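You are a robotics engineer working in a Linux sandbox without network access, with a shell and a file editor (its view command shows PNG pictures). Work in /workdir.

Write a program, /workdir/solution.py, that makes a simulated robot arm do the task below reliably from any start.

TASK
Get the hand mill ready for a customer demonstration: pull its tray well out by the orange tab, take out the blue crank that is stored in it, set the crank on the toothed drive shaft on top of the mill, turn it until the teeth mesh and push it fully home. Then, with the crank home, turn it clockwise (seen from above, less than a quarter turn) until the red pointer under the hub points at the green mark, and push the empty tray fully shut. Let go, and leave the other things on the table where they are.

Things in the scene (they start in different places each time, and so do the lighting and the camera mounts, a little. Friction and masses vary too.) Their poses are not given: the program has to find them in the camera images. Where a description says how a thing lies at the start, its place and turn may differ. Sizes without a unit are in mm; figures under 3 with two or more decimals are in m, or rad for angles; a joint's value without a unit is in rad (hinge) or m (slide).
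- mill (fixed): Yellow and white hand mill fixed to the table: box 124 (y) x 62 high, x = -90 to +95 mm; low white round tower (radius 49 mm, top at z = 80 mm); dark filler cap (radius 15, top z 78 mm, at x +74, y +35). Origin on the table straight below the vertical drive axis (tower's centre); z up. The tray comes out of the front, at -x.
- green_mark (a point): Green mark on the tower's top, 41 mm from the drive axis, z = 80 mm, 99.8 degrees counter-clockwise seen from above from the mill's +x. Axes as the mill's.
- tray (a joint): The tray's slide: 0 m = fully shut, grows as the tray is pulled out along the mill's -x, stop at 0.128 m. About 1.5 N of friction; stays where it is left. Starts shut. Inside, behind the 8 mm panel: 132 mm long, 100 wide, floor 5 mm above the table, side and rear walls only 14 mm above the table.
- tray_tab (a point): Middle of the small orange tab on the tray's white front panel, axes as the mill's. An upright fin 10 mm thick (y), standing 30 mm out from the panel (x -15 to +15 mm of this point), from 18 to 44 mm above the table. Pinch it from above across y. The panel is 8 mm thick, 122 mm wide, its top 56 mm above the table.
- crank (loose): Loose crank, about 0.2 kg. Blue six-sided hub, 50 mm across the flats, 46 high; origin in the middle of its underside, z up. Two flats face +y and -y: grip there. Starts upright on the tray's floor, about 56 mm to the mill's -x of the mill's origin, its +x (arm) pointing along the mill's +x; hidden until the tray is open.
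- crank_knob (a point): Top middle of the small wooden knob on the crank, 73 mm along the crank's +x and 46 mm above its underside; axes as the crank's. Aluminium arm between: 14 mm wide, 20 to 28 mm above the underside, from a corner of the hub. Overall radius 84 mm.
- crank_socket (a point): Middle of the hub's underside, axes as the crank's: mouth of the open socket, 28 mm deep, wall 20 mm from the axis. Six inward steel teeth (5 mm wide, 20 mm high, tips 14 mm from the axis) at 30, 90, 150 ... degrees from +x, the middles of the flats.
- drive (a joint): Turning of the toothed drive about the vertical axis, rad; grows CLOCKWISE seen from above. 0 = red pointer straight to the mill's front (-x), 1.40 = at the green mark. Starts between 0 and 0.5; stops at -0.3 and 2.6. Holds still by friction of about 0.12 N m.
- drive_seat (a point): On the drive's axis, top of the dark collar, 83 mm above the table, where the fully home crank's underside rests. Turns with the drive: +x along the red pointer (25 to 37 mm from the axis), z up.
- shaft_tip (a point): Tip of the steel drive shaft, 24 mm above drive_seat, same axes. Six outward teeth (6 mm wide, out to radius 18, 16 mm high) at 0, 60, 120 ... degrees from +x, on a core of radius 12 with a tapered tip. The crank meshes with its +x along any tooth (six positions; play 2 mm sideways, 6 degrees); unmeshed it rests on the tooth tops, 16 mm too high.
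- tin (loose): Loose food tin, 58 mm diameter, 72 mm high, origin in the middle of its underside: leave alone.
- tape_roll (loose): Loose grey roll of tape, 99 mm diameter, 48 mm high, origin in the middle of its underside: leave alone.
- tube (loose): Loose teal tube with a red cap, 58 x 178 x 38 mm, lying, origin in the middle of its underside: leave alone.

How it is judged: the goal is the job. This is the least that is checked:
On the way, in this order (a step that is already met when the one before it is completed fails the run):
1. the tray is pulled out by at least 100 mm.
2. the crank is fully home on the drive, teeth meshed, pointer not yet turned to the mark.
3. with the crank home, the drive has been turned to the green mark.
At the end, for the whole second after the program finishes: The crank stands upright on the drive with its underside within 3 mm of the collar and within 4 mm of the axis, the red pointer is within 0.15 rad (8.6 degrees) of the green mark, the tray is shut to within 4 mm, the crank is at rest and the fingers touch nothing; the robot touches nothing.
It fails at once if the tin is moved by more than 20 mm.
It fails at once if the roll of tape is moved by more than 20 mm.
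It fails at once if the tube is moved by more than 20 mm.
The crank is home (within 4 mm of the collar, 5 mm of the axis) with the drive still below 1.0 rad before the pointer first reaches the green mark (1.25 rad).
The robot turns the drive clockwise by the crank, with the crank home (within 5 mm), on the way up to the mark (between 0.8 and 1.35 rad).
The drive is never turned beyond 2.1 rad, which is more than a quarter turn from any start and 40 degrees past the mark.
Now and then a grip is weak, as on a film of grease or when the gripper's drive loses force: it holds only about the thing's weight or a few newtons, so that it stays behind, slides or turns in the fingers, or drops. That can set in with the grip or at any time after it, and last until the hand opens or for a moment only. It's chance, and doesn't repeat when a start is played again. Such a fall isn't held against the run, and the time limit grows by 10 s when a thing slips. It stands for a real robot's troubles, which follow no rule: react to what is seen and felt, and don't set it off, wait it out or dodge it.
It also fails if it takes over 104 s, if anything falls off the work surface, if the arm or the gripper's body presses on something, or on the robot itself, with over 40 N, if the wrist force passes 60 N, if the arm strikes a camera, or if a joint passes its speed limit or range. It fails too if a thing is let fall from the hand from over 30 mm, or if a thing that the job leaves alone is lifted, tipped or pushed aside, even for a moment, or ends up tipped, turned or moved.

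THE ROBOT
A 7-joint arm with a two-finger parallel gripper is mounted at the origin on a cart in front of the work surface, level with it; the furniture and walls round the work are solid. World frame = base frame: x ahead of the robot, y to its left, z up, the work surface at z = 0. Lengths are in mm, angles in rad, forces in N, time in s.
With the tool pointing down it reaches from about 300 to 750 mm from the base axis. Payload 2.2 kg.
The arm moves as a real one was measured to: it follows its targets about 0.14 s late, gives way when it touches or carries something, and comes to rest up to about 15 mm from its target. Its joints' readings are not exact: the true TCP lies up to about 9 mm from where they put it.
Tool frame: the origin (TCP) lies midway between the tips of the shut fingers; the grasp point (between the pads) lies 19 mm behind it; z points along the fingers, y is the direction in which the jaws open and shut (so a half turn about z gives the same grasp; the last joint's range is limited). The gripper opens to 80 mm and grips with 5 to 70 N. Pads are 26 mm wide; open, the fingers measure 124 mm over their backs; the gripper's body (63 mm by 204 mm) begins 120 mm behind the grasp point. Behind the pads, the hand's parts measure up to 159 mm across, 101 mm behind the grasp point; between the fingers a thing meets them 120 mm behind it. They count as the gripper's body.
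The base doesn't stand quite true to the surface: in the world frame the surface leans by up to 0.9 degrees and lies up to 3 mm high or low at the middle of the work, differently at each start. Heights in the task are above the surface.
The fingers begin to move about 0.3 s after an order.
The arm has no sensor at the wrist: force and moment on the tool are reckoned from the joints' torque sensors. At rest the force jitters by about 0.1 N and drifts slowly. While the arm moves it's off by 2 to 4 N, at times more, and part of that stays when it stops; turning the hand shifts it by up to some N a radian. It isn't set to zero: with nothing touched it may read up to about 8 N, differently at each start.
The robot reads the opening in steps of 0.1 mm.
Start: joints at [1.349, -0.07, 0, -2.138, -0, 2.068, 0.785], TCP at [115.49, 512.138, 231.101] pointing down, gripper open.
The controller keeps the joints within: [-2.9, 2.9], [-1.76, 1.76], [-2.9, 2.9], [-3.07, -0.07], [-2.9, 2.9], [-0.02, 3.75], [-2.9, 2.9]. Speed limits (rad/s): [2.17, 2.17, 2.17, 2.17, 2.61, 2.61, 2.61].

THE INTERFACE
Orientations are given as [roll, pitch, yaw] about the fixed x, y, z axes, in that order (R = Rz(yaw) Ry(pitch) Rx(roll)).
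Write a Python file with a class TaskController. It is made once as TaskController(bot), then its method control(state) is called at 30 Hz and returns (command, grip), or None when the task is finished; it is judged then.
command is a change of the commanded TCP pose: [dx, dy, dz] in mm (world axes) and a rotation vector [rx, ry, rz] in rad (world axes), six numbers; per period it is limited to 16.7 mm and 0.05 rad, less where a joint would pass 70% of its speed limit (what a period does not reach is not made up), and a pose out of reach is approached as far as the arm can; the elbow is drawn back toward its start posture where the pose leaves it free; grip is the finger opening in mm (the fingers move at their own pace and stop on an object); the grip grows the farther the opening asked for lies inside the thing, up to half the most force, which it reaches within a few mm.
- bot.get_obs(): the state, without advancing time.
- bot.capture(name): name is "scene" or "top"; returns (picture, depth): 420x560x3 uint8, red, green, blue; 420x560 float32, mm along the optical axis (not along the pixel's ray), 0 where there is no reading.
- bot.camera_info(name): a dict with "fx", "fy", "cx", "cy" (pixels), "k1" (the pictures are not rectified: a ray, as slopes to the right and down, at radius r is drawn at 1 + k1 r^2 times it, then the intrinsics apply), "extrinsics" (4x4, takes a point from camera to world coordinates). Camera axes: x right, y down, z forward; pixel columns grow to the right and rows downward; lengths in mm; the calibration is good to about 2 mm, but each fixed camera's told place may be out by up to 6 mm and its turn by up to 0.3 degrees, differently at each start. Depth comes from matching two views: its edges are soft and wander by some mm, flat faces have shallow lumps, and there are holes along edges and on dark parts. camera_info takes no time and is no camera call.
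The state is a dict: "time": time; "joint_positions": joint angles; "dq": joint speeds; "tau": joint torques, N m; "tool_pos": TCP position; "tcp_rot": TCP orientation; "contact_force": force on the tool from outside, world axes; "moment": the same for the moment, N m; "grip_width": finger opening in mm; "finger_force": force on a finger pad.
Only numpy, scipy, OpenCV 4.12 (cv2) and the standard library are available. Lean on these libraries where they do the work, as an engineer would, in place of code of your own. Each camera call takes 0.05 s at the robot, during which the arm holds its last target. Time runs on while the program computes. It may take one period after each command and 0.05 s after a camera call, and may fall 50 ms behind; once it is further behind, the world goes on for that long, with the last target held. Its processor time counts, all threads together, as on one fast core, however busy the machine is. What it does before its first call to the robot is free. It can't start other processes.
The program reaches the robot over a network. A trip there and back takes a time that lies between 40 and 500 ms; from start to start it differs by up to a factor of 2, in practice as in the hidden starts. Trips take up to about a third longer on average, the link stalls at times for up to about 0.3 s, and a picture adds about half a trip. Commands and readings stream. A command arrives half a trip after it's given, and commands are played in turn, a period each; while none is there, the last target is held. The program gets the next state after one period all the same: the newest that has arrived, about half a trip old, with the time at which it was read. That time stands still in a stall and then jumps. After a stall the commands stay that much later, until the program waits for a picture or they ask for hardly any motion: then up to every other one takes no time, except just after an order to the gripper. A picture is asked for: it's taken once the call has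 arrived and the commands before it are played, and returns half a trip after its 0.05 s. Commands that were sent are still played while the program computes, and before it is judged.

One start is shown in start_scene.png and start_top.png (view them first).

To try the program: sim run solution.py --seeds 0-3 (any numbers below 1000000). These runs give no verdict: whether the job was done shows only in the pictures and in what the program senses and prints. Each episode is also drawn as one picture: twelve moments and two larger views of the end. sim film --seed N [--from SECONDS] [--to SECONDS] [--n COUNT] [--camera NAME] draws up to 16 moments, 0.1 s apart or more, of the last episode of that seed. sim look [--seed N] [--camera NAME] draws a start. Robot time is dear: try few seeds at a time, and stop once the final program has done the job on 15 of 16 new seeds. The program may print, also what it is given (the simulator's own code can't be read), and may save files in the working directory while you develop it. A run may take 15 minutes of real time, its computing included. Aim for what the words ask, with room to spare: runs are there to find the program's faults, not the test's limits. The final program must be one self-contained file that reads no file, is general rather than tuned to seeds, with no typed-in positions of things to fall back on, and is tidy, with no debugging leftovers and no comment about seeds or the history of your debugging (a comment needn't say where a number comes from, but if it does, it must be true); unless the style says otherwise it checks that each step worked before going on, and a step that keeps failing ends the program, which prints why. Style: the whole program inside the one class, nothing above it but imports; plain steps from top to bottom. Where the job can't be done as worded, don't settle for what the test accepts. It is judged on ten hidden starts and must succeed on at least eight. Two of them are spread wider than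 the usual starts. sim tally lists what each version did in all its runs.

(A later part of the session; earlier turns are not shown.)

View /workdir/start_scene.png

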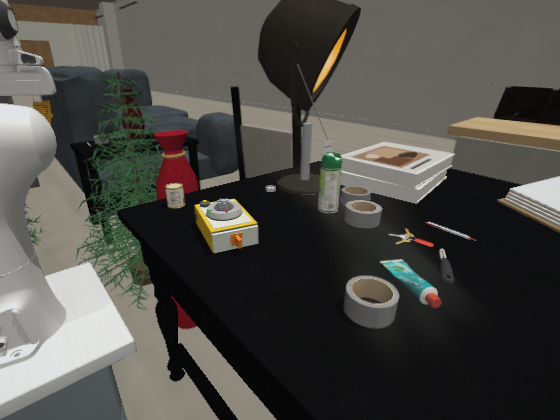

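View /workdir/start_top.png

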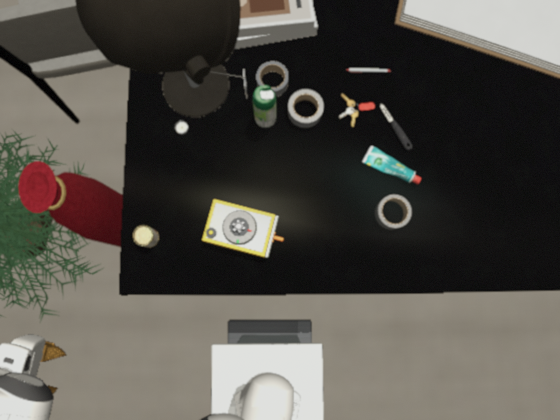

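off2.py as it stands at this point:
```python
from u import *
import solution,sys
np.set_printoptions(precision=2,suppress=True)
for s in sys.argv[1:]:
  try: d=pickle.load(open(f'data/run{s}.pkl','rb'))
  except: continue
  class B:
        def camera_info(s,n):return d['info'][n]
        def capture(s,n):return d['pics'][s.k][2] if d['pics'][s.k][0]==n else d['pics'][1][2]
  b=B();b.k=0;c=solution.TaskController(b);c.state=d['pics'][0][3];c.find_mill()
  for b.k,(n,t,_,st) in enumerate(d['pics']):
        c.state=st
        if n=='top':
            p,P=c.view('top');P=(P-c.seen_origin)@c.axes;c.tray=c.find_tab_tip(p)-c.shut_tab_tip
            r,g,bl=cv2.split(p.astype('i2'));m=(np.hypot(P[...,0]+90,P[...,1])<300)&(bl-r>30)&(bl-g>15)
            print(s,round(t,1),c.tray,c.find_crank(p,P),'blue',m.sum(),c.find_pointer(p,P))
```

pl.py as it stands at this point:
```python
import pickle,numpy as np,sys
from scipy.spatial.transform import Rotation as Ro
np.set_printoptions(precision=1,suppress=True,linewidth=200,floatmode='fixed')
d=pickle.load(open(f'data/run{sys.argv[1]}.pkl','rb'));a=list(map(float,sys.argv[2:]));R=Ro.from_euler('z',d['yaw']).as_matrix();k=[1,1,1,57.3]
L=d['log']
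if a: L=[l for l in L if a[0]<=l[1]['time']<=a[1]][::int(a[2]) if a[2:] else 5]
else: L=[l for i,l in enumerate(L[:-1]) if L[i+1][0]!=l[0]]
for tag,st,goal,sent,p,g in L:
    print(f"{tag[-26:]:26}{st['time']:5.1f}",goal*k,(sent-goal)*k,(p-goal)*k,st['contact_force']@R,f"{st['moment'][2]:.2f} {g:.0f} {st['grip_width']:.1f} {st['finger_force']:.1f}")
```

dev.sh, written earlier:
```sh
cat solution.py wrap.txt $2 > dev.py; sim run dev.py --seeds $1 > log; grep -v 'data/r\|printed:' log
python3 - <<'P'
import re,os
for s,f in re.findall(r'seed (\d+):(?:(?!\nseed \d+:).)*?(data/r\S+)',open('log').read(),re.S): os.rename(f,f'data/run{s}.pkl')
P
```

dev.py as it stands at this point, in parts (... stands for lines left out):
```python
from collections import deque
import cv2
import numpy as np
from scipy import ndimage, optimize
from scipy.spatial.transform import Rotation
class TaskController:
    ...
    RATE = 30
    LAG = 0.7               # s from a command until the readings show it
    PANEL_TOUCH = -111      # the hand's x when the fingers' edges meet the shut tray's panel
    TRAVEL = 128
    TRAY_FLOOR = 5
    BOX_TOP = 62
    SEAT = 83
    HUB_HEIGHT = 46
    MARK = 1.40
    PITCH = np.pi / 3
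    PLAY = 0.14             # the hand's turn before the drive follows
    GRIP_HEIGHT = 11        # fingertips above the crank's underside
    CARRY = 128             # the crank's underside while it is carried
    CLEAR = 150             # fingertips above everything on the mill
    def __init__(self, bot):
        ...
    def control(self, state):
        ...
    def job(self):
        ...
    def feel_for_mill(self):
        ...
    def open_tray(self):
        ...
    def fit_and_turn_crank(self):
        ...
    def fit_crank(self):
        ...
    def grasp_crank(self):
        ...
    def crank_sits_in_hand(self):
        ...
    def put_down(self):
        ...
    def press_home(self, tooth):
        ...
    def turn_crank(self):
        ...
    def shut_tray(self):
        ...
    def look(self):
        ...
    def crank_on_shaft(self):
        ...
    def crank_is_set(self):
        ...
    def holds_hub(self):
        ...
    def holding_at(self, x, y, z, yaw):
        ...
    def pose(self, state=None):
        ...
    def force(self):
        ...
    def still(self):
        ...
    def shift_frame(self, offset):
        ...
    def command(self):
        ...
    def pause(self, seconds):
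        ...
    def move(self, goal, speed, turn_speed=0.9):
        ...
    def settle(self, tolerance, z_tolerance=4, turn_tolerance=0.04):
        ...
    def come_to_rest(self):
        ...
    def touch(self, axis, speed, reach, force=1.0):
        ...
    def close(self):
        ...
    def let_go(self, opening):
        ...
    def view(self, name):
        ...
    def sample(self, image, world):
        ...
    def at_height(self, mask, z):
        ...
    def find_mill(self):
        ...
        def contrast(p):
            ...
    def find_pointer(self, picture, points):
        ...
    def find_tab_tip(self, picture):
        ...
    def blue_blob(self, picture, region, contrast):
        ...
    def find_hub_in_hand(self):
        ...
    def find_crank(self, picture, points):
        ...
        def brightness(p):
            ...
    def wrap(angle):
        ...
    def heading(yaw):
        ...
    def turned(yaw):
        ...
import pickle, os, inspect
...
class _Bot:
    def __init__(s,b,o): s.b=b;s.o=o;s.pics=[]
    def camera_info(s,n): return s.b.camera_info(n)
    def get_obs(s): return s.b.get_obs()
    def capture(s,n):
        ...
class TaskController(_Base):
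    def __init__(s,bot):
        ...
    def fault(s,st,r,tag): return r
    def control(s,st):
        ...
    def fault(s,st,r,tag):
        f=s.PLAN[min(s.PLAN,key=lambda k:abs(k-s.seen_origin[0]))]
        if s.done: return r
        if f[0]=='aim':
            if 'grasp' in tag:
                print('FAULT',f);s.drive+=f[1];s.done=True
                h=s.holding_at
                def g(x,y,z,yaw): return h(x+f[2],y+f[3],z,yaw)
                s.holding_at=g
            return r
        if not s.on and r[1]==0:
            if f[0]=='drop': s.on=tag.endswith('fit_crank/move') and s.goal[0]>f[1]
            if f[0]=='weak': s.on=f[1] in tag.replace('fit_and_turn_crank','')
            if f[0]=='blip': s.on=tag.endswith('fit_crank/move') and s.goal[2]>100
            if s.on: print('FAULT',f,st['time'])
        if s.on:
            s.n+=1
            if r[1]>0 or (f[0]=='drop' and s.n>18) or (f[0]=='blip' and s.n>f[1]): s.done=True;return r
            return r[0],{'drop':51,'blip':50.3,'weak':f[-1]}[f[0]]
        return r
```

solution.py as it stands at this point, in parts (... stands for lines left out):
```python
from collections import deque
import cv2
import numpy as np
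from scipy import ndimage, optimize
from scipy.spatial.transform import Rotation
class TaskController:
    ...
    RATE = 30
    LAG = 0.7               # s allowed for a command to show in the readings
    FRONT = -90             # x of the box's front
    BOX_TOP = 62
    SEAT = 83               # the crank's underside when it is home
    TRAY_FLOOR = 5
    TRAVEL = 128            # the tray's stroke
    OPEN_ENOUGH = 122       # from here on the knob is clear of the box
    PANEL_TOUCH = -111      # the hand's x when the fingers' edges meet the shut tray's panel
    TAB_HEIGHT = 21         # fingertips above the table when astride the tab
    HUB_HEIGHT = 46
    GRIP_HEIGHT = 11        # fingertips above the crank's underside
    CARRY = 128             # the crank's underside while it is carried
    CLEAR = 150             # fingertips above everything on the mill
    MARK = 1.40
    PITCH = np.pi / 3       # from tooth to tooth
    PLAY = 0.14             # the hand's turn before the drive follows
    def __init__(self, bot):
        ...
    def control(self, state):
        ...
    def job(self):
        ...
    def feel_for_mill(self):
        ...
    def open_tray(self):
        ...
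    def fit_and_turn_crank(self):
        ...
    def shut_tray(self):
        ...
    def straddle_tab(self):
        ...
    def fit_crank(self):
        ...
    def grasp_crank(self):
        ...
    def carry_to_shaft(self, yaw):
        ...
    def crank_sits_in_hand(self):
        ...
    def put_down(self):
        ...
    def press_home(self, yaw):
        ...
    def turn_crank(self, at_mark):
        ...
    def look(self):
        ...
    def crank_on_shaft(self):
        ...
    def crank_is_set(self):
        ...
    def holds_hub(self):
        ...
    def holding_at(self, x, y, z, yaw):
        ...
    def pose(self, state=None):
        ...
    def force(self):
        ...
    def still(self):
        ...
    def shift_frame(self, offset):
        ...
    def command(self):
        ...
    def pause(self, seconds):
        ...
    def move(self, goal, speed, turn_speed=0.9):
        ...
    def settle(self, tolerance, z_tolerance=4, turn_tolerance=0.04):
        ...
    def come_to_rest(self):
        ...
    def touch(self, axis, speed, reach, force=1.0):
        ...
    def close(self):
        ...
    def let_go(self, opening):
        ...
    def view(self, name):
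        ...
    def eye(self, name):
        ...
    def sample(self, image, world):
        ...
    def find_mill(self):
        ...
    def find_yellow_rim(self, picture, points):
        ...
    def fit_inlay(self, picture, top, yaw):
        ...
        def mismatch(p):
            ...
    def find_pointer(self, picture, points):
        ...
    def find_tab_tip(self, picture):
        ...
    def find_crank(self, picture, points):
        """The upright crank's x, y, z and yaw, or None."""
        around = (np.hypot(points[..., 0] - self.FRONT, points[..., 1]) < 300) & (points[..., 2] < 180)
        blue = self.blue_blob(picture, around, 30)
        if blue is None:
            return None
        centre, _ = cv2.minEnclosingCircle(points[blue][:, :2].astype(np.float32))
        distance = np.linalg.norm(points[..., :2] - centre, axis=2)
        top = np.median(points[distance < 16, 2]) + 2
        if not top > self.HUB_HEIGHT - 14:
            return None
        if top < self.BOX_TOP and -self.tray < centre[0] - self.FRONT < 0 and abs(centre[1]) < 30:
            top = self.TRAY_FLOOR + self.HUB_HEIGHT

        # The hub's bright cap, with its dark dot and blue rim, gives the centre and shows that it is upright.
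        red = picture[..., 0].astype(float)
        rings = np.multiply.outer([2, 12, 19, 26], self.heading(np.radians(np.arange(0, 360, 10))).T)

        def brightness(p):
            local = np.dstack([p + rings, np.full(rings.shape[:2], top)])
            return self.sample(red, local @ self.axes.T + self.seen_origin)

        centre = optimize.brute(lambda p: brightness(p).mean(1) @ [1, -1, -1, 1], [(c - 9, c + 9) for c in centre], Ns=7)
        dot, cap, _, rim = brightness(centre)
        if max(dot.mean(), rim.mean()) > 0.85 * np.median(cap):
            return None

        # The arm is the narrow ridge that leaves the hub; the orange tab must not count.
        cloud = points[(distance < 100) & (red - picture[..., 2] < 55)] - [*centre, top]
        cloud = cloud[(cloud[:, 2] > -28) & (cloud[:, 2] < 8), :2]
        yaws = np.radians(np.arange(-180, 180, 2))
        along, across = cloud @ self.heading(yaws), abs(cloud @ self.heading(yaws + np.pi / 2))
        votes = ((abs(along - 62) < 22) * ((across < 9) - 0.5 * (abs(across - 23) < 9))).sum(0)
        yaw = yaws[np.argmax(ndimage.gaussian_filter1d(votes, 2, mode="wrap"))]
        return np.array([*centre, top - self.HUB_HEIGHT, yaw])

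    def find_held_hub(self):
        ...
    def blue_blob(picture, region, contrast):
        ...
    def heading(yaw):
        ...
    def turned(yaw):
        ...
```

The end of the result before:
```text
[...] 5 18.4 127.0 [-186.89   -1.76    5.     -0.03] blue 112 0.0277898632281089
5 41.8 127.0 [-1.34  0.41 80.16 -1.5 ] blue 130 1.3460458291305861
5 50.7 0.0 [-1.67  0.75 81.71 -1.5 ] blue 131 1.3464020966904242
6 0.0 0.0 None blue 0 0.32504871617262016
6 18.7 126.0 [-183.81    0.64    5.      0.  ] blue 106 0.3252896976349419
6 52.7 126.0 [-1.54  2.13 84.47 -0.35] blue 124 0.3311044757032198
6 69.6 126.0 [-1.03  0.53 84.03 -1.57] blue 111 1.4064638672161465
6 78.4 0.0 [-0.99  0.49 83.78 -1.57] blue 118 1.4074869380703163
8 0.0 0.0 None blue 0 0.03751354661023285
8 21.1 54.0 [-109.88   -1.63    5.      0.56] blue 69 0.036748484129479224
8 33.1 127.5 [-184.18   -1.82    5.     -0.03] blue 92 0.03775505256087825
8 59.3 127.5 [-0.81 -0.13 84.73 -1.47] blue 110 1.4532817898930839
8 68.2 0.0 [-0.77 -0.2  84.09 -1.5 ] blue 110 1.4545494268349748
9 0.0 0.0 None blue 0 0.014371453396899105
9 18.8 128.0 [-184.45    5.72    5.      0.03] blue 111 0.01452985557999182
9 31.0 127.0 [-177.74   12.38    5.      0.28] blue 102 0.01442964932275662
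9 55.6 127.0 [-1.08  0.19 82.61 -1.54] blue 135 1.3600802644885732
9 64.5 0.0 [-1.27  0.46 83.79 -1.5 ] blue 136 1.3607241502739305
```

```bash
cd /workdir; python3 - <<'E'
s=open('solution.py').read()
s=s.replace("        if not top > self.HUB_HEIGHT - 14:\n            return None\n","        if not top > self.HUB_HEIGHT - 14 or blue[distance < 14].mean() > 0.25:\n            return None         # upside down, or on its side\n")
open('solution.py','w').write(s)
s=open('f1.txt').read().split('\n',1)[1]
s=s.replace("fit_crank/move","carry_to_shaft/move").replace("'blip':50.3","'blip':f[-1]").replace("s.n>f[1]","s.n>f[1]").replace("if f[0]=='aim':\n            if 'grasp' in tag:","if f[0]=='aim':\n            if 'grasp' in tag:")
open('f1.txt','w').write("    PLAN={575:('weak','grasp',49.93),534:('weak','carry_to_shaft/settle',49.96),538:('blip',3,49.99),658:('weak','press',49.97),622:('weak','turn_crank/move',49.97),654:('aim',0.42,0,0),589:('aim',0,9,-8),463:('blip',8,49.96)}\n"+s)
E
python3 off2.py 0 6 9| cut -c1-60; bash dev.sh 0-4,6-8 f1.txt | grep -v 'drawn'
```

```text
0 0.0 0.0 None blue 0 0.26724633573928125
0 17.6 127.5 [-185.03    4.89    5.     -0.03] blue 98 0.268
0 33.8 127.0 None blue 302 0.26817377781448376
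0 43.8 126.0 None blue 298 0.2668752438072807
0 56.0 123.0 None blue 305 0.2659190809298021
0 65.6 125.0 None blue 299 0.2667851088734281
0 77.1 97.5 [-137.99   16.01    5.     -2.23] blue 109 0.267
6 0.0 0.0 None blue 0 0.32504871617262016
6 18.7 126.0 [-183.81    0.64    5.      0.  ] blue 106 0.32
6 52.7 126.0 [-1.54  2.13 84.47 -0.35] blue 124 0.3311044757
6 69.6 126.0 [-1.03  0.53 84.03 -1.57] blue 111 1.4064638672
6 78.4 0.0 [-0.99  0.49 83.78 -1.57] blue 118 1.407486938070
9 0.0 0.0 None blue 0 0.014371453396899105
9 18.8 128.0 [-184.45    5.72    5.      0.03] blue 111 0.01
9 31.0 127.0 [-177.74   12.38    5.      0.28] blue 102 0.01
9 55.6 127.0 [-1.08  0.19 82.61 -1.54] blue 135 1.3600802644
9 64.5 0.0 [-1.27  0.46 83.79 -1.5 ] blue 136 1.360724150273
seed 0: ran (55.48 s, 0.42 s of it while the program computed)
  peaks (forces smoothed over 0.04 s; joint_speed as a share of its limit): {'wrist_N': 16.96, 'joint_speed': 0.46}
    look 17.1 127.5 [-184.97    4.93    5.      0.  ] 0.268
    FAULT ('weak', 'grasp', 49.93) 22.3667
    hub [116.53   0.01]
    hub [110.93   0.  ]
    pressed 4.7 [  1.95  -1.46 -10.41  -0.  ]
    hub [81.52  0.04]
    look 42.9 127.5 [-0.92 -0.51 83.97 -1.43] 1.42
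    look 53.2 0.0 [-0.77 -0.55 83.36 -1.5 ] 1.42
    Done: crank home, pointer at 1.42 rad, tray 0.0 mm from shut.
seed 1: ran (87.72 s, 0.61 s of it while the program computed)
  peaks (forces smoothed over 0.04 s; joint_speed as a share of its limit): {'wrist_N': 16.43, 'joint_speed': 0.53}
    look 17.4 127.5 [-185.66   -0.27    5.     -0.03] 0.268
    hub [116.89   0.04]
    FAULT ('weak', 'carry_to_shaft/settle', 49.96) 27.9083
    hub [115.01   0.01]
    pressed 4.4 [ -0.37  -3.18 -11.13   0.  ]
    hub [82.33  0.04]
    look 42.6 127.5 [-2.56  0.18 84.31 -1.5 ] 1.52
    The crank is not set yet; the pointer is at 1.52 rad.
    pressed 1.8 [ -1.88  -1.79 -12.6    0.01]
    hub [82.    0.09]
    look 57.6 127.5 [-0.8   0.27 84.34 -1.36] 1.512
    The crank is not set yet; the pointer is at 1.51 rad.
    pressed 1.6 [-1.53 -1.11  0.93  0.01]
    hub [81.43  0.06]
    look 71.6 127.5 [-1.45 -1.39 83.89 -1.26] 1.296
    The crank is not set yet; the pointer is at 1.30 rad.
    pressed 1.4 [-1.86 -1.52  0.58  0.01]
    hub [81.82  0.02]
    look 85.6 127.5 [-2.9  -0.8  84.44 -1.5 ] 1.536
    The crank is not set yet; the pointer is at 1.54 rad.
    Stopped: the crank cannot be brought home with the pointer at the mark
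seed 2: ran (54.78 s, 0.41 s of it while the program computed)
  peaks (forces smoothed over 0.04 s; joint_speed as a share of its limit): {'wrist_N': 18.08, 'joint_speed': 0.49}
    look 17.1 127.5 [-185.95    2.62    5.     -0.03] 0.136
    FAULT ('blip', 3, 49.99) 24.5083
    hub [116.55   0.02]
    hub [112.82  -0.06]
    pressed 3.9 [ 0.04 -0.96  2.62  0.  ]
    hub [84.01  0.03]
    look 41.8 127.5 [-1.12 -0.24 85.73 -1.54] 1.497
    look 52.4 0.0 [-1.49 -0.18 87.29 -1.54] 1.498
    Done: crank home, pointer at 1.50 rad, tray 0.0 mm from shut.
seed 3: ran (54.42 s, 0.4 s of it while the program computed)
  peaks (forces smoothed over 0.04 s; joint_speed as a share of its limit): {'wrist_N': 10.68, 'joint_speed': 0.52}
    look 18.4 128.0 [-186.52   -0.51    5.     -0.03] 0.373
    hub [116.97   0.01]
    hub [114.54  -0.13]
    FAULT ('weak', 'press', 49.97) 31.25
    pressed 4.0 [ 0.41 -1.51  0.97  0.  ]
    hub [81.91 -0.  ]
    look 41.7 128.0 [-1.48  2.35 84.44 -1.5 ] 1.329
    look 52.4 0.0 [-1.53  2.44 84.71 -1.47] 1.328
    Done: crank home, pointer at 1.33 rad, tray 0.0 mm from shut.
seed 4: ran (61.82 s, 0.45 s of it while the program computed)
  peaks (forces smoothed over 0.04 s; joint_speed as a share of its limit): {'wrist_N': 15.17, 'joint_speed': 0.51}
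    look 21.1 128.5 [-185.36   -1.87    5.      0.03] 0.308
    hub [117.66   0.  ]
    hub [113.34   0.15]
    pressed 4.3 [ 0.64 -1.23 -0.95 -0.  ]
    hub [80.82  0.01]
    FAULT ('weak', 'turn_crank/move', 49.97) 40.9917
    look 47.9 128.5 [-0.37  0.39 83.8  -1.54] 1.367
    look 59.3 0.0 [-0.33  0.38 83.7  -1.57] 1.368
    Done: crank home, pointer at 1.37 rad, tray 0.0 mm from shut.
seed 6: ran (60.63 s, 0.43 s of it while the program computed)
  peaks (forces smoothed over 0.04 s; joint_speed as a share of its limit): {'wrist_N': 13.93, 'joint_speed': 0.51}
    look 18.7 126.0 [-184.09    0.57    5.      0.  ] 0.326
    FAULT ('aim', 0.42, 0, 0)
    hub [122.69   0.09]
    hub [114.81  -0.04]
    pressed 9.0 [ 0.27 -1.2   4.11 -0.03]
    hub [85.1  -0.01]
    look 46.6 126.0 [-0.83  0.45 83.26 -1.54] 1.365
    look 58.3 0.0 [-0.98  0.61 84.11 -1.5 ] 1.362
    Done: crank home, pointer at 1.36 rad, tray 0.0 mm from shut.
seed 7: ran (55.88 s, 0.23 s of it while the program computed)
  peaks (forces smoothed over 0.04 s; joint_speed as a share of its limit): {'wrist_N': 16.8, 'joint_speed': 0.5}
    look 17.7 126.5 [-185.85    3.6     5.      0.03] 0.386
    FAULT ('aim', 0, 9, -8)
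    hub [116.76   0.  ]
    hub [114.23  -0.03]
    pressed 9.0 [25.52  2.62 20.71 -0.09]
    hub [101.73  -0.07]
    The crank is still 19 mm too high.
    pressed 9.6 [ 10.68 -23.44  17.59  -0.3 ]
    hub [101.59  -0.04]
    The crank is still 19 mm too high.
    look 53.6 126.5 None 0.386
    The crank is not set yet; the pointer is at 0.39 rad.
    Stopped: no upright crank is in view; it is hidden or has fallen over
seed 8: ran (60.33 s, 0.29 s of it while the program computed)
  peaks (forces smoothed over 0.04 s; joint_speed as a share of its limit): {'wrist_N': 20.99, 'joint_speed': 0.54}
    look 20.6 127.5 [-184.37   -2.04    5.     -0.03] 0.037
    FAULT ('blip', 8, 49.96) 28.95
    hub [118.97   0.05]
    hub [114.58   0.01]
    pressed 3.8 [ 0.37 -1.85 -0.34 -0.  ]
    hub [83.2  0.1]
    look 46.8 127.5 [-0.81 -0.06 84.31 -1.47] 1.445
    look 57.9 0.0 [-0.73 -0.17 83.32 -1.47] 1.445
    Done: crank home, pointer at 1.45 rad, tray 0.0 mm from shut.
8 run
```

```bash
cd /workdir; python3 - <<'E'
import pickle,numpy as np
from scipy.spatial.transform import Rotation as Ro
np.set_printoptions(precision=1,suppress=True,linewidth=200,floatmode='fixed')
for s in (2,3,8,1):
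    d=pickle.load(open(f'data/run{s}.pkl','rb'));R=Ro.from_euler('z',d['yaw']).as_matrix();print(s)
    L=[l for l in d['log'] if '/turn_crank' in l[0]]
    if s==1: L=[l for l in L if l[1]['time']>58]
    for i in range(0,len(L)-5,6):
        tag,st,g,se,p,_=L[i]
        print(f"{st['time']:.1f} yaw {g[3]:.3f} {p[3]:.3f}",p[:3],se[:3]-p[:3],st['contact_force']@R,'tau7 %.3f'%np.mean([l[1]['tau'][6] for l in L[i:i+6]]),'sd %.3f'%np.std([l[1]['tau'][6] for l in L[i:i+6]]))
E
python3 pl.py 7 31 41 6 | cut -c20-
```

```text
2
34.4 yaw -0.137 -0.132 [ 0.6 -1.0 97.2] [  4.4  -3.6 -19.0] [-6.3  1.7  7.2] tau7 0.208 sd 0.031
35.5 yaw -0.185 -0.132 [ 0.5 -1.0 96.9] [  4.4  -3.7 -18.5] [-8.6  3.7 12.9] tau7 0.218 sd 0.034
35.7 yaw -0.295 -0.132 [ 0.5 -1.0 96.9] [  4.4  -3.8 -18.2] [-8.5  3.5 12.9] tau7 0.318 sd 0.101
35.9 yaw -0.450 -0.144 [ 0.6 -1.1 96.9] [  4.3  -3.9 -17.7] [-8.8  3.1 13.1] tau7 0.429 sd 0.038
36.1 yaw -0.636 -0.208 [ 0.5 -1.1 96.9] [  4.3  -4.0 -17.2] [-7.6  5.6 12.3] tau7 0.366 sd 0.020
36.3 yaw -0.838 -0.326 [ 0.4 -1.3 96.9] [  4.3  -4.0 -16.6] [-6.3  5.3 12.7] tau7 0.290 sd 0.090
36.5 yaw -1.039 -0.485 [ 0.4 -1.5 96.9] [  4.3  -4.0 -16.1] [-7.4  5.2 14.6] tau7 0.325 sd 0.078
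36.7 yaw -1.225 -0.649 [ 0.4 -1.7 97.0] [  4.3  -4.1 -15.7] [-7.4  6.0 15.4] tau7 0.370 sd 0.076
36.9 yaw -1.381 -0.848 [ 0.3 -1.9 97.2] [  4.3  -4.0 -15.3] [-9.1  5.3 13.8] tau7 0.314 sd 0.032
37.0 yaw -1.490 -1.004 [ 0.2 -2.1 97.3] [  4.4  -3.9 -15.1] [-8.3  6.9 13.9] tau7 0.299 sd 0.067
37.3 yaw -1.539 -1.217 [ 0.0 -2.3 97.4] [  4.5  -3.8 -15.1] [-9.1  8.2 14.8] tau7 0.256 sd 0.043
37.5 yaw -1.540 -1.371 [-0.1 -2.4 97.5] [  4.6  -3.7 -15.2] [-11.0   6.7  13.1] tau7 0.321 sd 0.074
37.6 yaw -1.540 -1.428 [-0.1 -2.3 97.5] [  4.6  -3.7 -15.2] [-11.1   6.4  15.2] tau7 0.391 sd 0.024
37.9 yaw -1.540 -1.510 [-0.2 -2.4 97.5] [  4.7  -3.7 -15.2] [-10.3   7.2  14.3] tau7 0.351 sd 0.020
38.1 yaw -1.540 -1.518 [-0.2 -2.4 97.5] [  4.7  -3.7 -15.3] [-10.4   7.7  14.1] tau7 0.397 sd 0.028
3
35.2 yaw -0.374 -0.370 [-0.8 -1.0 94.5] [ -6.2 -15.2 -15.8] [-0.5  2.4  7.8] tau7 0.311 sd 0.029
35.9 yaw -0.429 -0.370 [-0.6 -1.1 93.7] [ -6.3 -15.1 -14.8] [-1.2  1.8 10.5] tau7 0.336 sd 0.041
36.1 yaw -0.549 -0.374 [-0.6 -1.1 93.7] [ -6.1 -15.2 -14.3] [-1.5  2.1  9.3] tau7 0.491 sd 0.065
36.3 yaw -0.716 -0.401 [-0.5 -1.1 92.8] [ -6.1 -15.3 -12.9] [-1.1  3.3  8.4] tau7 0.515 sd 0.023
36.5 yaw -0.907 -0.510 [-0.5 -0.7 92.3] [ -5.8 -15.8 -11.7] [-1.7  2.0  7.5] tau7 0.454 sd 0.026
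36.7 yaw -1.104 -0.646 [-0.4  0.0 91.8] [ -5.7 -16.6 -10.5] [-2.2  2.5  5.7] tau7 0.414 sd 0.024
36.9 yaw -1.285 -0.841 [-0.4  0.4 91.6] [ -5.4 -17.1  -9.8] [-2.6  1.5  6.2] tau7 0.397 sd 0.041
37.1 yaw -1.431 -1.034 [-0.4  0.2 91.5] [ -5.1 -17.1  -9.1] [-2.8  0.4  4.8] tau7 0.368 sd 0.023
37.3 yaw -1.521 -1.211 [-0.5  0.1 91.4] [ -5.0 -17.0  -8.7] [-3.1  0.1  5.8] tau7 0.389 sd 0.012
37.5 yaw -1.540 -1.356 [-0.5  0.0 91.3] [ -4.9 -16.9  -8.6] [-1.7  0.0  4.3] tau7 0.359 sd 0.054
37.7 yaw -1.540 -1.477 [-0.6 -0.0 91.3] [ -4.8 -16.9  -8.6] [-5.3  1.4  4.1] tau7 0.340 sd 0.051
37.9 yaw -1.540 -1.516 [-0.6 -0.0 91.3] [ -4.8 -16.9  -8.6] [-3.0  1.9  4.0] tau7 0.459 sd 0.018
8
39.7 yaw -0.038 -0.039 [-0.4 -1.8 94.6] [-10.7  -8.9 -19.1] [-0.9  5.6 12.8] tau7 -0.324 sd 0.026
40.6 yaw -0.086 -0.039 [-0.4 -1.9 94.4] [-10.7  -8.9 -18.8] [-1.5  7.0 17.0] tau7 -0.317 sd 0.022
40.8 yaw -0.193 -0.039 [-0.4 -1.9 94.4] [-10.6  -9.0 -18.5] [-1.4  6.9 16.9] tau7 -0.100 sd 0.257
41.0 yaw -0.347 -0.039 [-0.4 -1.9 94.4] [-10.4  -9.1 -18.1] [-0.4  7.0 16.7] tau7 0.490 sd 0.024
41.2 yaw -0.533 -0.076 [-0.5 -2.0 94.4] [-10.2  -9.1 -17.6] [-0.8  8.4 17.1] tau7 0.623 sd 0.058
41.4 yaw -0.737 -0.200 [-0.6 -2.0 94.4] [ -9.9  -9.2 -17.0] [-1.5 10.9 18.6] tau7 0.472 sd 0.044
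41.6 yaw -0.944 -0.332 [-0.4 -2.0 94.4] [-10.0  -9.4 -16.5] [-0.2 10.9 18.2] tau7 0.350 sd 0.047
41.8 yaw -1.140 -0.526 [ 0.4 -1.9 94.4] [-10.7  -9.6 -16.0] [ 0.7  9.5 18.4] tau7 0.299 sd 0.044
42.0 yaw -1.312 -0.720 [ 0.1 -2.0 94.4] [-10.2  -9.7 -15.5] [ 1.7  9.6 18.4] tau7 0.217 sd 0.050
42.2 yaw -1.444 -0.926 [-0.1 -2.0 94.5] [ -9.9  -9.7 -15.2] [ 2.7 12.5 18.2] tau7 0.151 sd 0.030
42.4 yaw -1.524 -1.136 [-0.3 -2.0 94.5] [ -9.6  -9.8 -15.1] [ 4.3 10.8 18.6] tau7 0.040 sd 0.066
42.6 yaw -1.540 -1.283 [-0.4 -2.0 94.5] [ -9.5  -9.8 -15.0] [ 4.3 12.0 18.6] tau7 -0.043 sd 0.079
42.8 yaw -1.540 -1.418 [ 0.0 -1.9 94.6] [-10.0  -9.9 -15.1] [ 8.1 12.2 18.8] tau7 -0.034 sd 0.043
43.0 yaw -1.540 -1.495 [ 0.2 -1.9 94.6] [-10.2 -10.0 -15.1] [ 6.6  9.8 16.7] tau7 0.065 sd 0.071
43.2 yaw -1.540 -1.514 [ 0.2 -1.9 94.6] [-10.2 -10.0 -15.1] [ 5.6 10.3 18.4] tau7 0.144 sd 0.035
43.4 yaw -1.540 -1.517 [ 0.2 -1.9 94.6] [-10.2 -10.0 -15.1] [ 5.8 10.5 17.8] tau7 0.118 sd 0.023
1
66.2 yaw -1.510 -1.502 [-1.4 -3.3 94.2] [-10.3  -4.8 -21.7] [-0.2 11.6 12.7] tau7 0.258 sd 0.020
66.8 yaw -1.427 -1.502 [-1.4 -3.3 94.1] [-10.7  -5.1 -20.3] [-0.1 12.5 14.6] tau7 0.026 sd 0.291
67.0 yaw -1.308 -1.502 [-1.4 -3.3 94.1] [-11.2  -5.5 -18.4] [-0.8 12.2 14.2] tau7 -0.748 sd 0.066
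67.2 yaw -1.260 -1.438 [-1.2 -3.5 94.2] [-11.5  -5.5 -17.7] [-1.3 10.2 12.8] tau7 -0.741 sd 0.057
67.4 yaw -1.260 -1.336 [-1.0 -3.6 94.2] [-11.8  -5.4 -17.7] [-2.6  9.5 10.2] tau7 -0.637 sd 0.059
67.6 yaw -1.260 -1.294 [-0.9 -3.6 94.2] [-11.9  -5.4 -17.7] [-1.3  9.5 10.9] tau7 -0.610 sd 0.048
67.8 yaw -1.260 -1.288 [-0.9 -3.6 94.2] [-11.9  -5.4 -17.7] [ 0.1  8.5 11.2] tau7 -0.567 sd 0.027
68.0 yaw -1.260 -1.286 [-0.9 -3.6 94.2] [-11.9  -5.4 -17.7] [-0.2  8.3 11.1] tau7 -0.603 sd 0.028
68.2 yaw -1.260 -1.282 [-0.9 -3.6 94.2] [-11.9  -5.4 -17.7] [ 0.4  7.6 11.1] tau7 -0.078 sd 0.459
81.1 yaw -1.326 -1.286 [-1.4 -3.3 93.5] [-10.3  -4.2 -18.5] [-1.2 10.7 14.5] tau7 0.393 sd 0.027
81.3 yaw -1.438 -1.287 [-1.4 -3.3 93.5] [-11.4  -5.0 -16.7] [-1.3 10.5 14.3] tau7 0.488 sd 0.044
81.5 yaw -1.532 -1.325 [-1.5 -3.2 93.5] [-12.2  -5.6 -15.2] [ 0.1 12.3 15.3] tau7 0.461 sd 0.047
81.7 yaw -1.540 -1.424 [-1.7 -3.2 93.6] [-12.0  -5.7 -15.1] [ 1.1 11.9 15.2] tau7 0.341 sd 0.089
81.9 yaw -1.540 -1.504 [-1.8 -3.1 93.6] [-11.9  -5.8 -15.1] [ 0.2 13.9 13.2] tau7 0.223 sd 0.019
82.1 yaw -1.540 -1.522 [-1.9 -3.1 93.6] [-11.8  -5.8 -15.1] [-0.6 12.9 13.6] tau7 0.240 sd 0.029
ss_home 31.0 [  9.6  -8.3 123.3 -22.1] [ 4.6 -9.5  3.8 -0.8] [ 0.6 -0.8  3.6  0.2] [-2.4 -0.4 -1.4] 0.03 0 48.4 34.9
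ss_home 31.2 [  9.6  -8.3 120.7 -22.1] [ 4.6 -9.5  3.8 -0.8] [ 0.5 -0.8  6.2  0.2] [-2.3 -0.7 -1.4] 0.00 0 48.4 34.9
ss_home 31.4 [  9.6  -8.3 118.2 -22.1] [ 4.6 -9.5  3.8 -0.8] [ 0.2 -0.6  7.4  0.2] [-2.1 -0.9 -1.3] -0.01 0 48.4 34.9
ss_home 31.6 [  9.6  -8.3 115.6 -22.1] [ 4.6 -9.5  3.8 -0.8] [ 0.0 -0.5  7.7  0.2] [-3.0 -2.1 -0.9] -0.06 0 48.4 34.9
ss_home 31.8 [  9.6  -8.3 113.5 -22.1] [ 4.6 -9.5  3.8 -0.8] [ 0.3 -0.8  7.9  0.2] [-2.8 -1.1  1.3] -0.02 0 48.4 34.9
ss_home 32.0 [  9.6  -8.3 112.2 -22.1] [ 4.6 -9.5  3.8 -0.8] [ 0.3 -0.8  9.3  0.2] [-3.3 -0.8  1.8] -0.01 0 48.4 34.9
ss_home 32.2 [  9.7  -8.2 111.1 -22.1] [ 4.6 -9.5  3.8 -0.8] [ 0.3 -0.8 10.2  0.2] [-3.1 -0.8  3.3] -0.05 0 48.4 34.9
ss_home 32.4 [ 10.7  -7.3 110.5 -22.1] [ 4.6 -9.5  3.8 -0.8] [-0.6 -1.8 10.7  0.2] [-3.0 -0.2  3.8] -0.01 0 48.4 34.9
ss_home 32.6 [ 10.1  -5.0 110.2 -22.1] [ 4.6 -9.5  3.8 -0.8] [ 0.0 -4.1 11.0  0.2] [-3.0  0.1  4.5] -0.00 0 48.4 34.9
ss_home 32.8 [  6.6  -4.0 110.2 -22.1] [ 4.6 -9.5  3.8 -0.8] [ 3.5 -5.1 10.9  0.2] [-3.4 -0.2  4.8] -0.01 0 48.4 34.9
ss_home 33.0 [  2.6  -6.9 110.3 -22.1] [ 4.6 -9.5  3.8 -0.8] [ 7.6 -2.2 10.9  0.2] [-3.7 -0.9  4.5] -0.01 0 48.4 34.9
ss_home 33.2 [  2.1 -13.3 110.2 -22.1] [ 4.6 -9.5  3.8 -0.8] [ 8.3  4.2 11.0  0.2] [-3.5 -1.0  4.9] -0.02 0 48.4 34.9
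ss_home 33.4 [  7.5 -19.0 110.4 -22.1] [ 4.6 -9.5  3.8 -0.8] [ 2.8  9.8 10.7  0.2] [-2.1 -0.3  5.9] -0.10 0 48.4 34.9
ss_home 33.6 [ 16.9 -18.9 110.8 -22.1] [ 4.6 -9.5  3.8 -0.8] [-7.1  8.2 10.5  0.1] [-2.2 -0.6  4.5] -0.11 0 48.4 34.9
ss_home 33.8 [ 24.2 -10.9 110.8 -22.1] [ 4.6 -9.5  3.8 -0.8] [-16.2  -3.2  10.7  -0.2] [-3.3 -1.0  4.6] -0.08 0 48.4 34.9
ss_home 34.0 [ 23.3   1.4 110.8 -22.1] [ 4.6 -9.5  3.8 -0.8] [-14.4 -18.6  10.9  -0.3] [-3.5 -1.0  3.7] -0.06 0 48.4 34.9
ss_home 34.2 [ 12.6  10.2 110.9 -22.1] [ 4.6 -9.5  3.8 -0.8] [  3.7 -31.2  10.9  -0.2] [-4.4 -1.0  5.4] 0.04 0 48.4 34.9
ss_home 34.4 [ -2.6   8.3 111.0 -22.1] [ 4.6 -9.5  3.8 -0.8] [ 26.3 -24.7  10.8   0.1] [-2.6 -4.0  4.0] -0.10 0 48.4 34.9
ss_home 34.6 [-12.7  -5.2 110.9 -22.1] [ 4.6 -9.5  3.8 -0.8] [41.5 -4.8 10.5  0.2] [-3.9 -3.7  6.8] -0.00 0 48.4 34.9
ss_home 34.8 [ -9.4 -22.7 111.7 -22.1] [ 4.6 -9.5  3.8 -0.8] [36.6 15.1  9.9  0.2] [-1.2 -2.6  6.5] -0.03 0 48.4 34.9
ss_home 35.0 [  6.5 -32.1 112.4 -22.1] [ 4.6 -9.5  3.8 -0.8] [10.3 26.6  9.0 -0.2] [ 0.1 -2.0  5.1] -0.13 0 48.4 34.9
ss_home 35.2 [ 24.5 -27.2 112.8 -22.1] [ 4.6 -9.5  3.8 -0.8] [-21.3  14.1   8.0  -1.0] [-2.6  2.2  6.7] -0.11 0 48.3 34.9
ss_home 35.4 [ 33.6 -10.8 113.6 -22.1] [ 4.6 -9.5  3.8 -0.8] [-34.1  -9.3   8.4  -1.2] [-3.8 -1.5  2.6] -0.09 0 48.3 34.9
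ss_home 35.6 [ 28.1   7.1 112.9 -22.1] [ 4.6 -9.5  3.8 -0.8] [-22.4 -36.4   9.2  -1.2] [-4.2 -1.8  2.5] -0.06 0 48.3 34.9
ss_home 35.8 [ 11.5  15.7 111.7 -22.1] [ 4.6 -9.5  3.8 -0.8] [ 11.7 -44.9   5.5  -0.4] [-2.0 -4.0 -1.7] -0.16 0 48.4 34.9
ss_home 36.0 [ -2.7   6.8 109.5 -21.9] [ 4.6 -9.5  3.8 -0.8] [ 38.8 -24.7   4.8  -0.2] [-3.8 -2.0 -0.3] 0.01 0 48.4 34.9
ss_home 36.2 [  0.7  -5.3 107.9 -31.2] [ 4.6 -9.5  3.8 -0.8] [38.9 -0.4  5.9  9.2] [-1.2 -4.0  2.8] -0.14 0 48.4 34.9
ss_home 36.4 [ -0.2 -21.0 106.6 -29.3] [ 4.6 -9.5  3.8 -0.8] [36.0 19.1  8.2  7.3] [ 4.4 -1.8 -0.4] -0.04 0 48.4 34.9
ss_home 36.6 [ 11.2 -31.3 105.3 -24.0] [ 4.6 -9.5  3.8 -0.8] [24.1 28.7 10.0  0.6] [6.8 0.3 1.1] -0.02 0 48.4 34.9
ss_home 36.8 [ 27.1 -25.1 103.7 -22.6] [ 4.6 -9.5  3.8 -0.8] [ 7.3 19.6 11.9 -7.2] [ 7.9 -0.1  0.6] -0.10 0 48.3 34.9
ss_home 37.0 [ 33.8  -8.0 101.6 -22.3] [ 4.6 -9.5  3.8 -0.8] [ 0.6 -3.8 13.8 -7.4] [8.1 1.8 1.2] -0.24 0 48.3 35.0
ss_home 37.2 [ 26.3   9.2 100.3 -22.2] [ 4.6 -9.5  3.8 -0.8] [  4.5 -33.5  14.2  -3.8] [-2.6 -2.4  3.4] -0.16 0 48.4 35.0
ss_home 37.4 [ 12.7   4.8  99.8 -16.0] [ 4.6 -9.5  3.8 -0.8] [ 17.9 -30.7  14.1  -8.5] [-3.7 -2.7  6.7] -0.00 0 48.4 35.0
ss_home 37.6 [ 5.4 -2.0 99.9 -6.2] [ 4.6 -9.5  3.8 -0.8] [ 33.1 -14.8  13.6 -17.0] [-4.9 -5.1  6.5] -0.08 0 48.4 35.0
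ss_home 37.8 [  3.0  -8.3 100.4   0.5] [ 4.6 -9.5  3.8 -0.8] [ 37.2  -1.2  13.1 -22.9] [-1.2 -4.2  7.7] -0.14 0 48.4 35.0
ss_home 38.0 [  5.2 -13.4 100.9   1.8] [ 4.6 -9.5  3.8 -0.8] [ 32.6   7.8  13.1 -18.0] [ 4.0 -0.8  8.8] -0.29 0 48.4 35.0
ss_home 38.2 [ 10.3 -15.1 101.7  -2.6] [ 4.6 -9.5  3.8 -0.8] [28.0 12.2 12.4 -6.5] [4.1 2.3 7.8] -0.22 0 48.4 35.0
ss_home 38.4 [ 27.1 -17.8 102.9 -16.2] [ 4.6 -9.5  3.8 -0.8] [11.2 14.3 11.7 14.7] [4.2 1.3 4.3] 0.05 0 48.4 35.0
ss_home 38.6 [ 33.2  -3.8 103.2 -20.6] [ 4.6 -9.5  3.8 -0.8] [ -0.6 -10.4  11.8  20.1] [ 6.2 -2.7  3.1] -0.13 0 48.4 35.0
ss_home 38.8 [ 24.0  11.3 102.8 -21.7] [ 4.6 -9.5  3.8 -0.8] [  6.2 -30.7  12.1  16.5] [-0.1 -0.8  2.9] 0.08 0 48.4 35.0
ss_home 39.0 [  5.9  15.6 102.4 -22.0] [ 4.6 -9.5  3.8 -0.8] [ 24.8 -36.9  11.8   7.0] [-2.5 -5.5  3.6] -0.17 0 48.4 35.0
ss_home 39.2 [ -2.1   2.1 102.0 -33.5] [ 4.6 -9.5  3.8 -0.8] [ 39.9 -16.2  12.1  14.4] [-3.6 -2.9  5.9] 0.05 0 48.4 35.0
ss_home 39.4 [  1.3  -7.9 102.2 -40.1] [ 4.6 -9.5  3.8 -0.8] [37.9  2.8 11.3 19.7] [ 0.9 -3.5  6.6] -0.10 0 48.4 35.0
ss_home 39.6 [  4.2 -20.6 102.8 -31.8] [ 4.6 -9.5  3.8 -0.8] [31.5 16.2 11.9  7.2] [4.7 0.1 6.9] -0.11 0 48.4 35.0
ss_home 40.5 [  9.4 -18.3 101.5 -24.7] [ 4.6 -9.5  3.8 -0.8] [18.6 -6.6 13.0  0.8] [-0.2 -1.1  3.6] -0.08 0 48.4 35.0
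ss_home 40.6 [  9.6 -10.9  98.3 -22.8] [ 4.6 -9.5  3.8 -0.8] [ 12.5 -18.3  16.0  -0.9] [-0.9 -2.3  4.0] -0.14 0 48.4 35.0
ss_home 40.9 [  9.6  -8.9  95.1 -22.3] [ 4.6 -9.5  3.8 -0.8] [ 12.4 -20.3  19.2  -1.3] [-1.0 -2.7  3.3] -0.18 0 48.4 35.0
```

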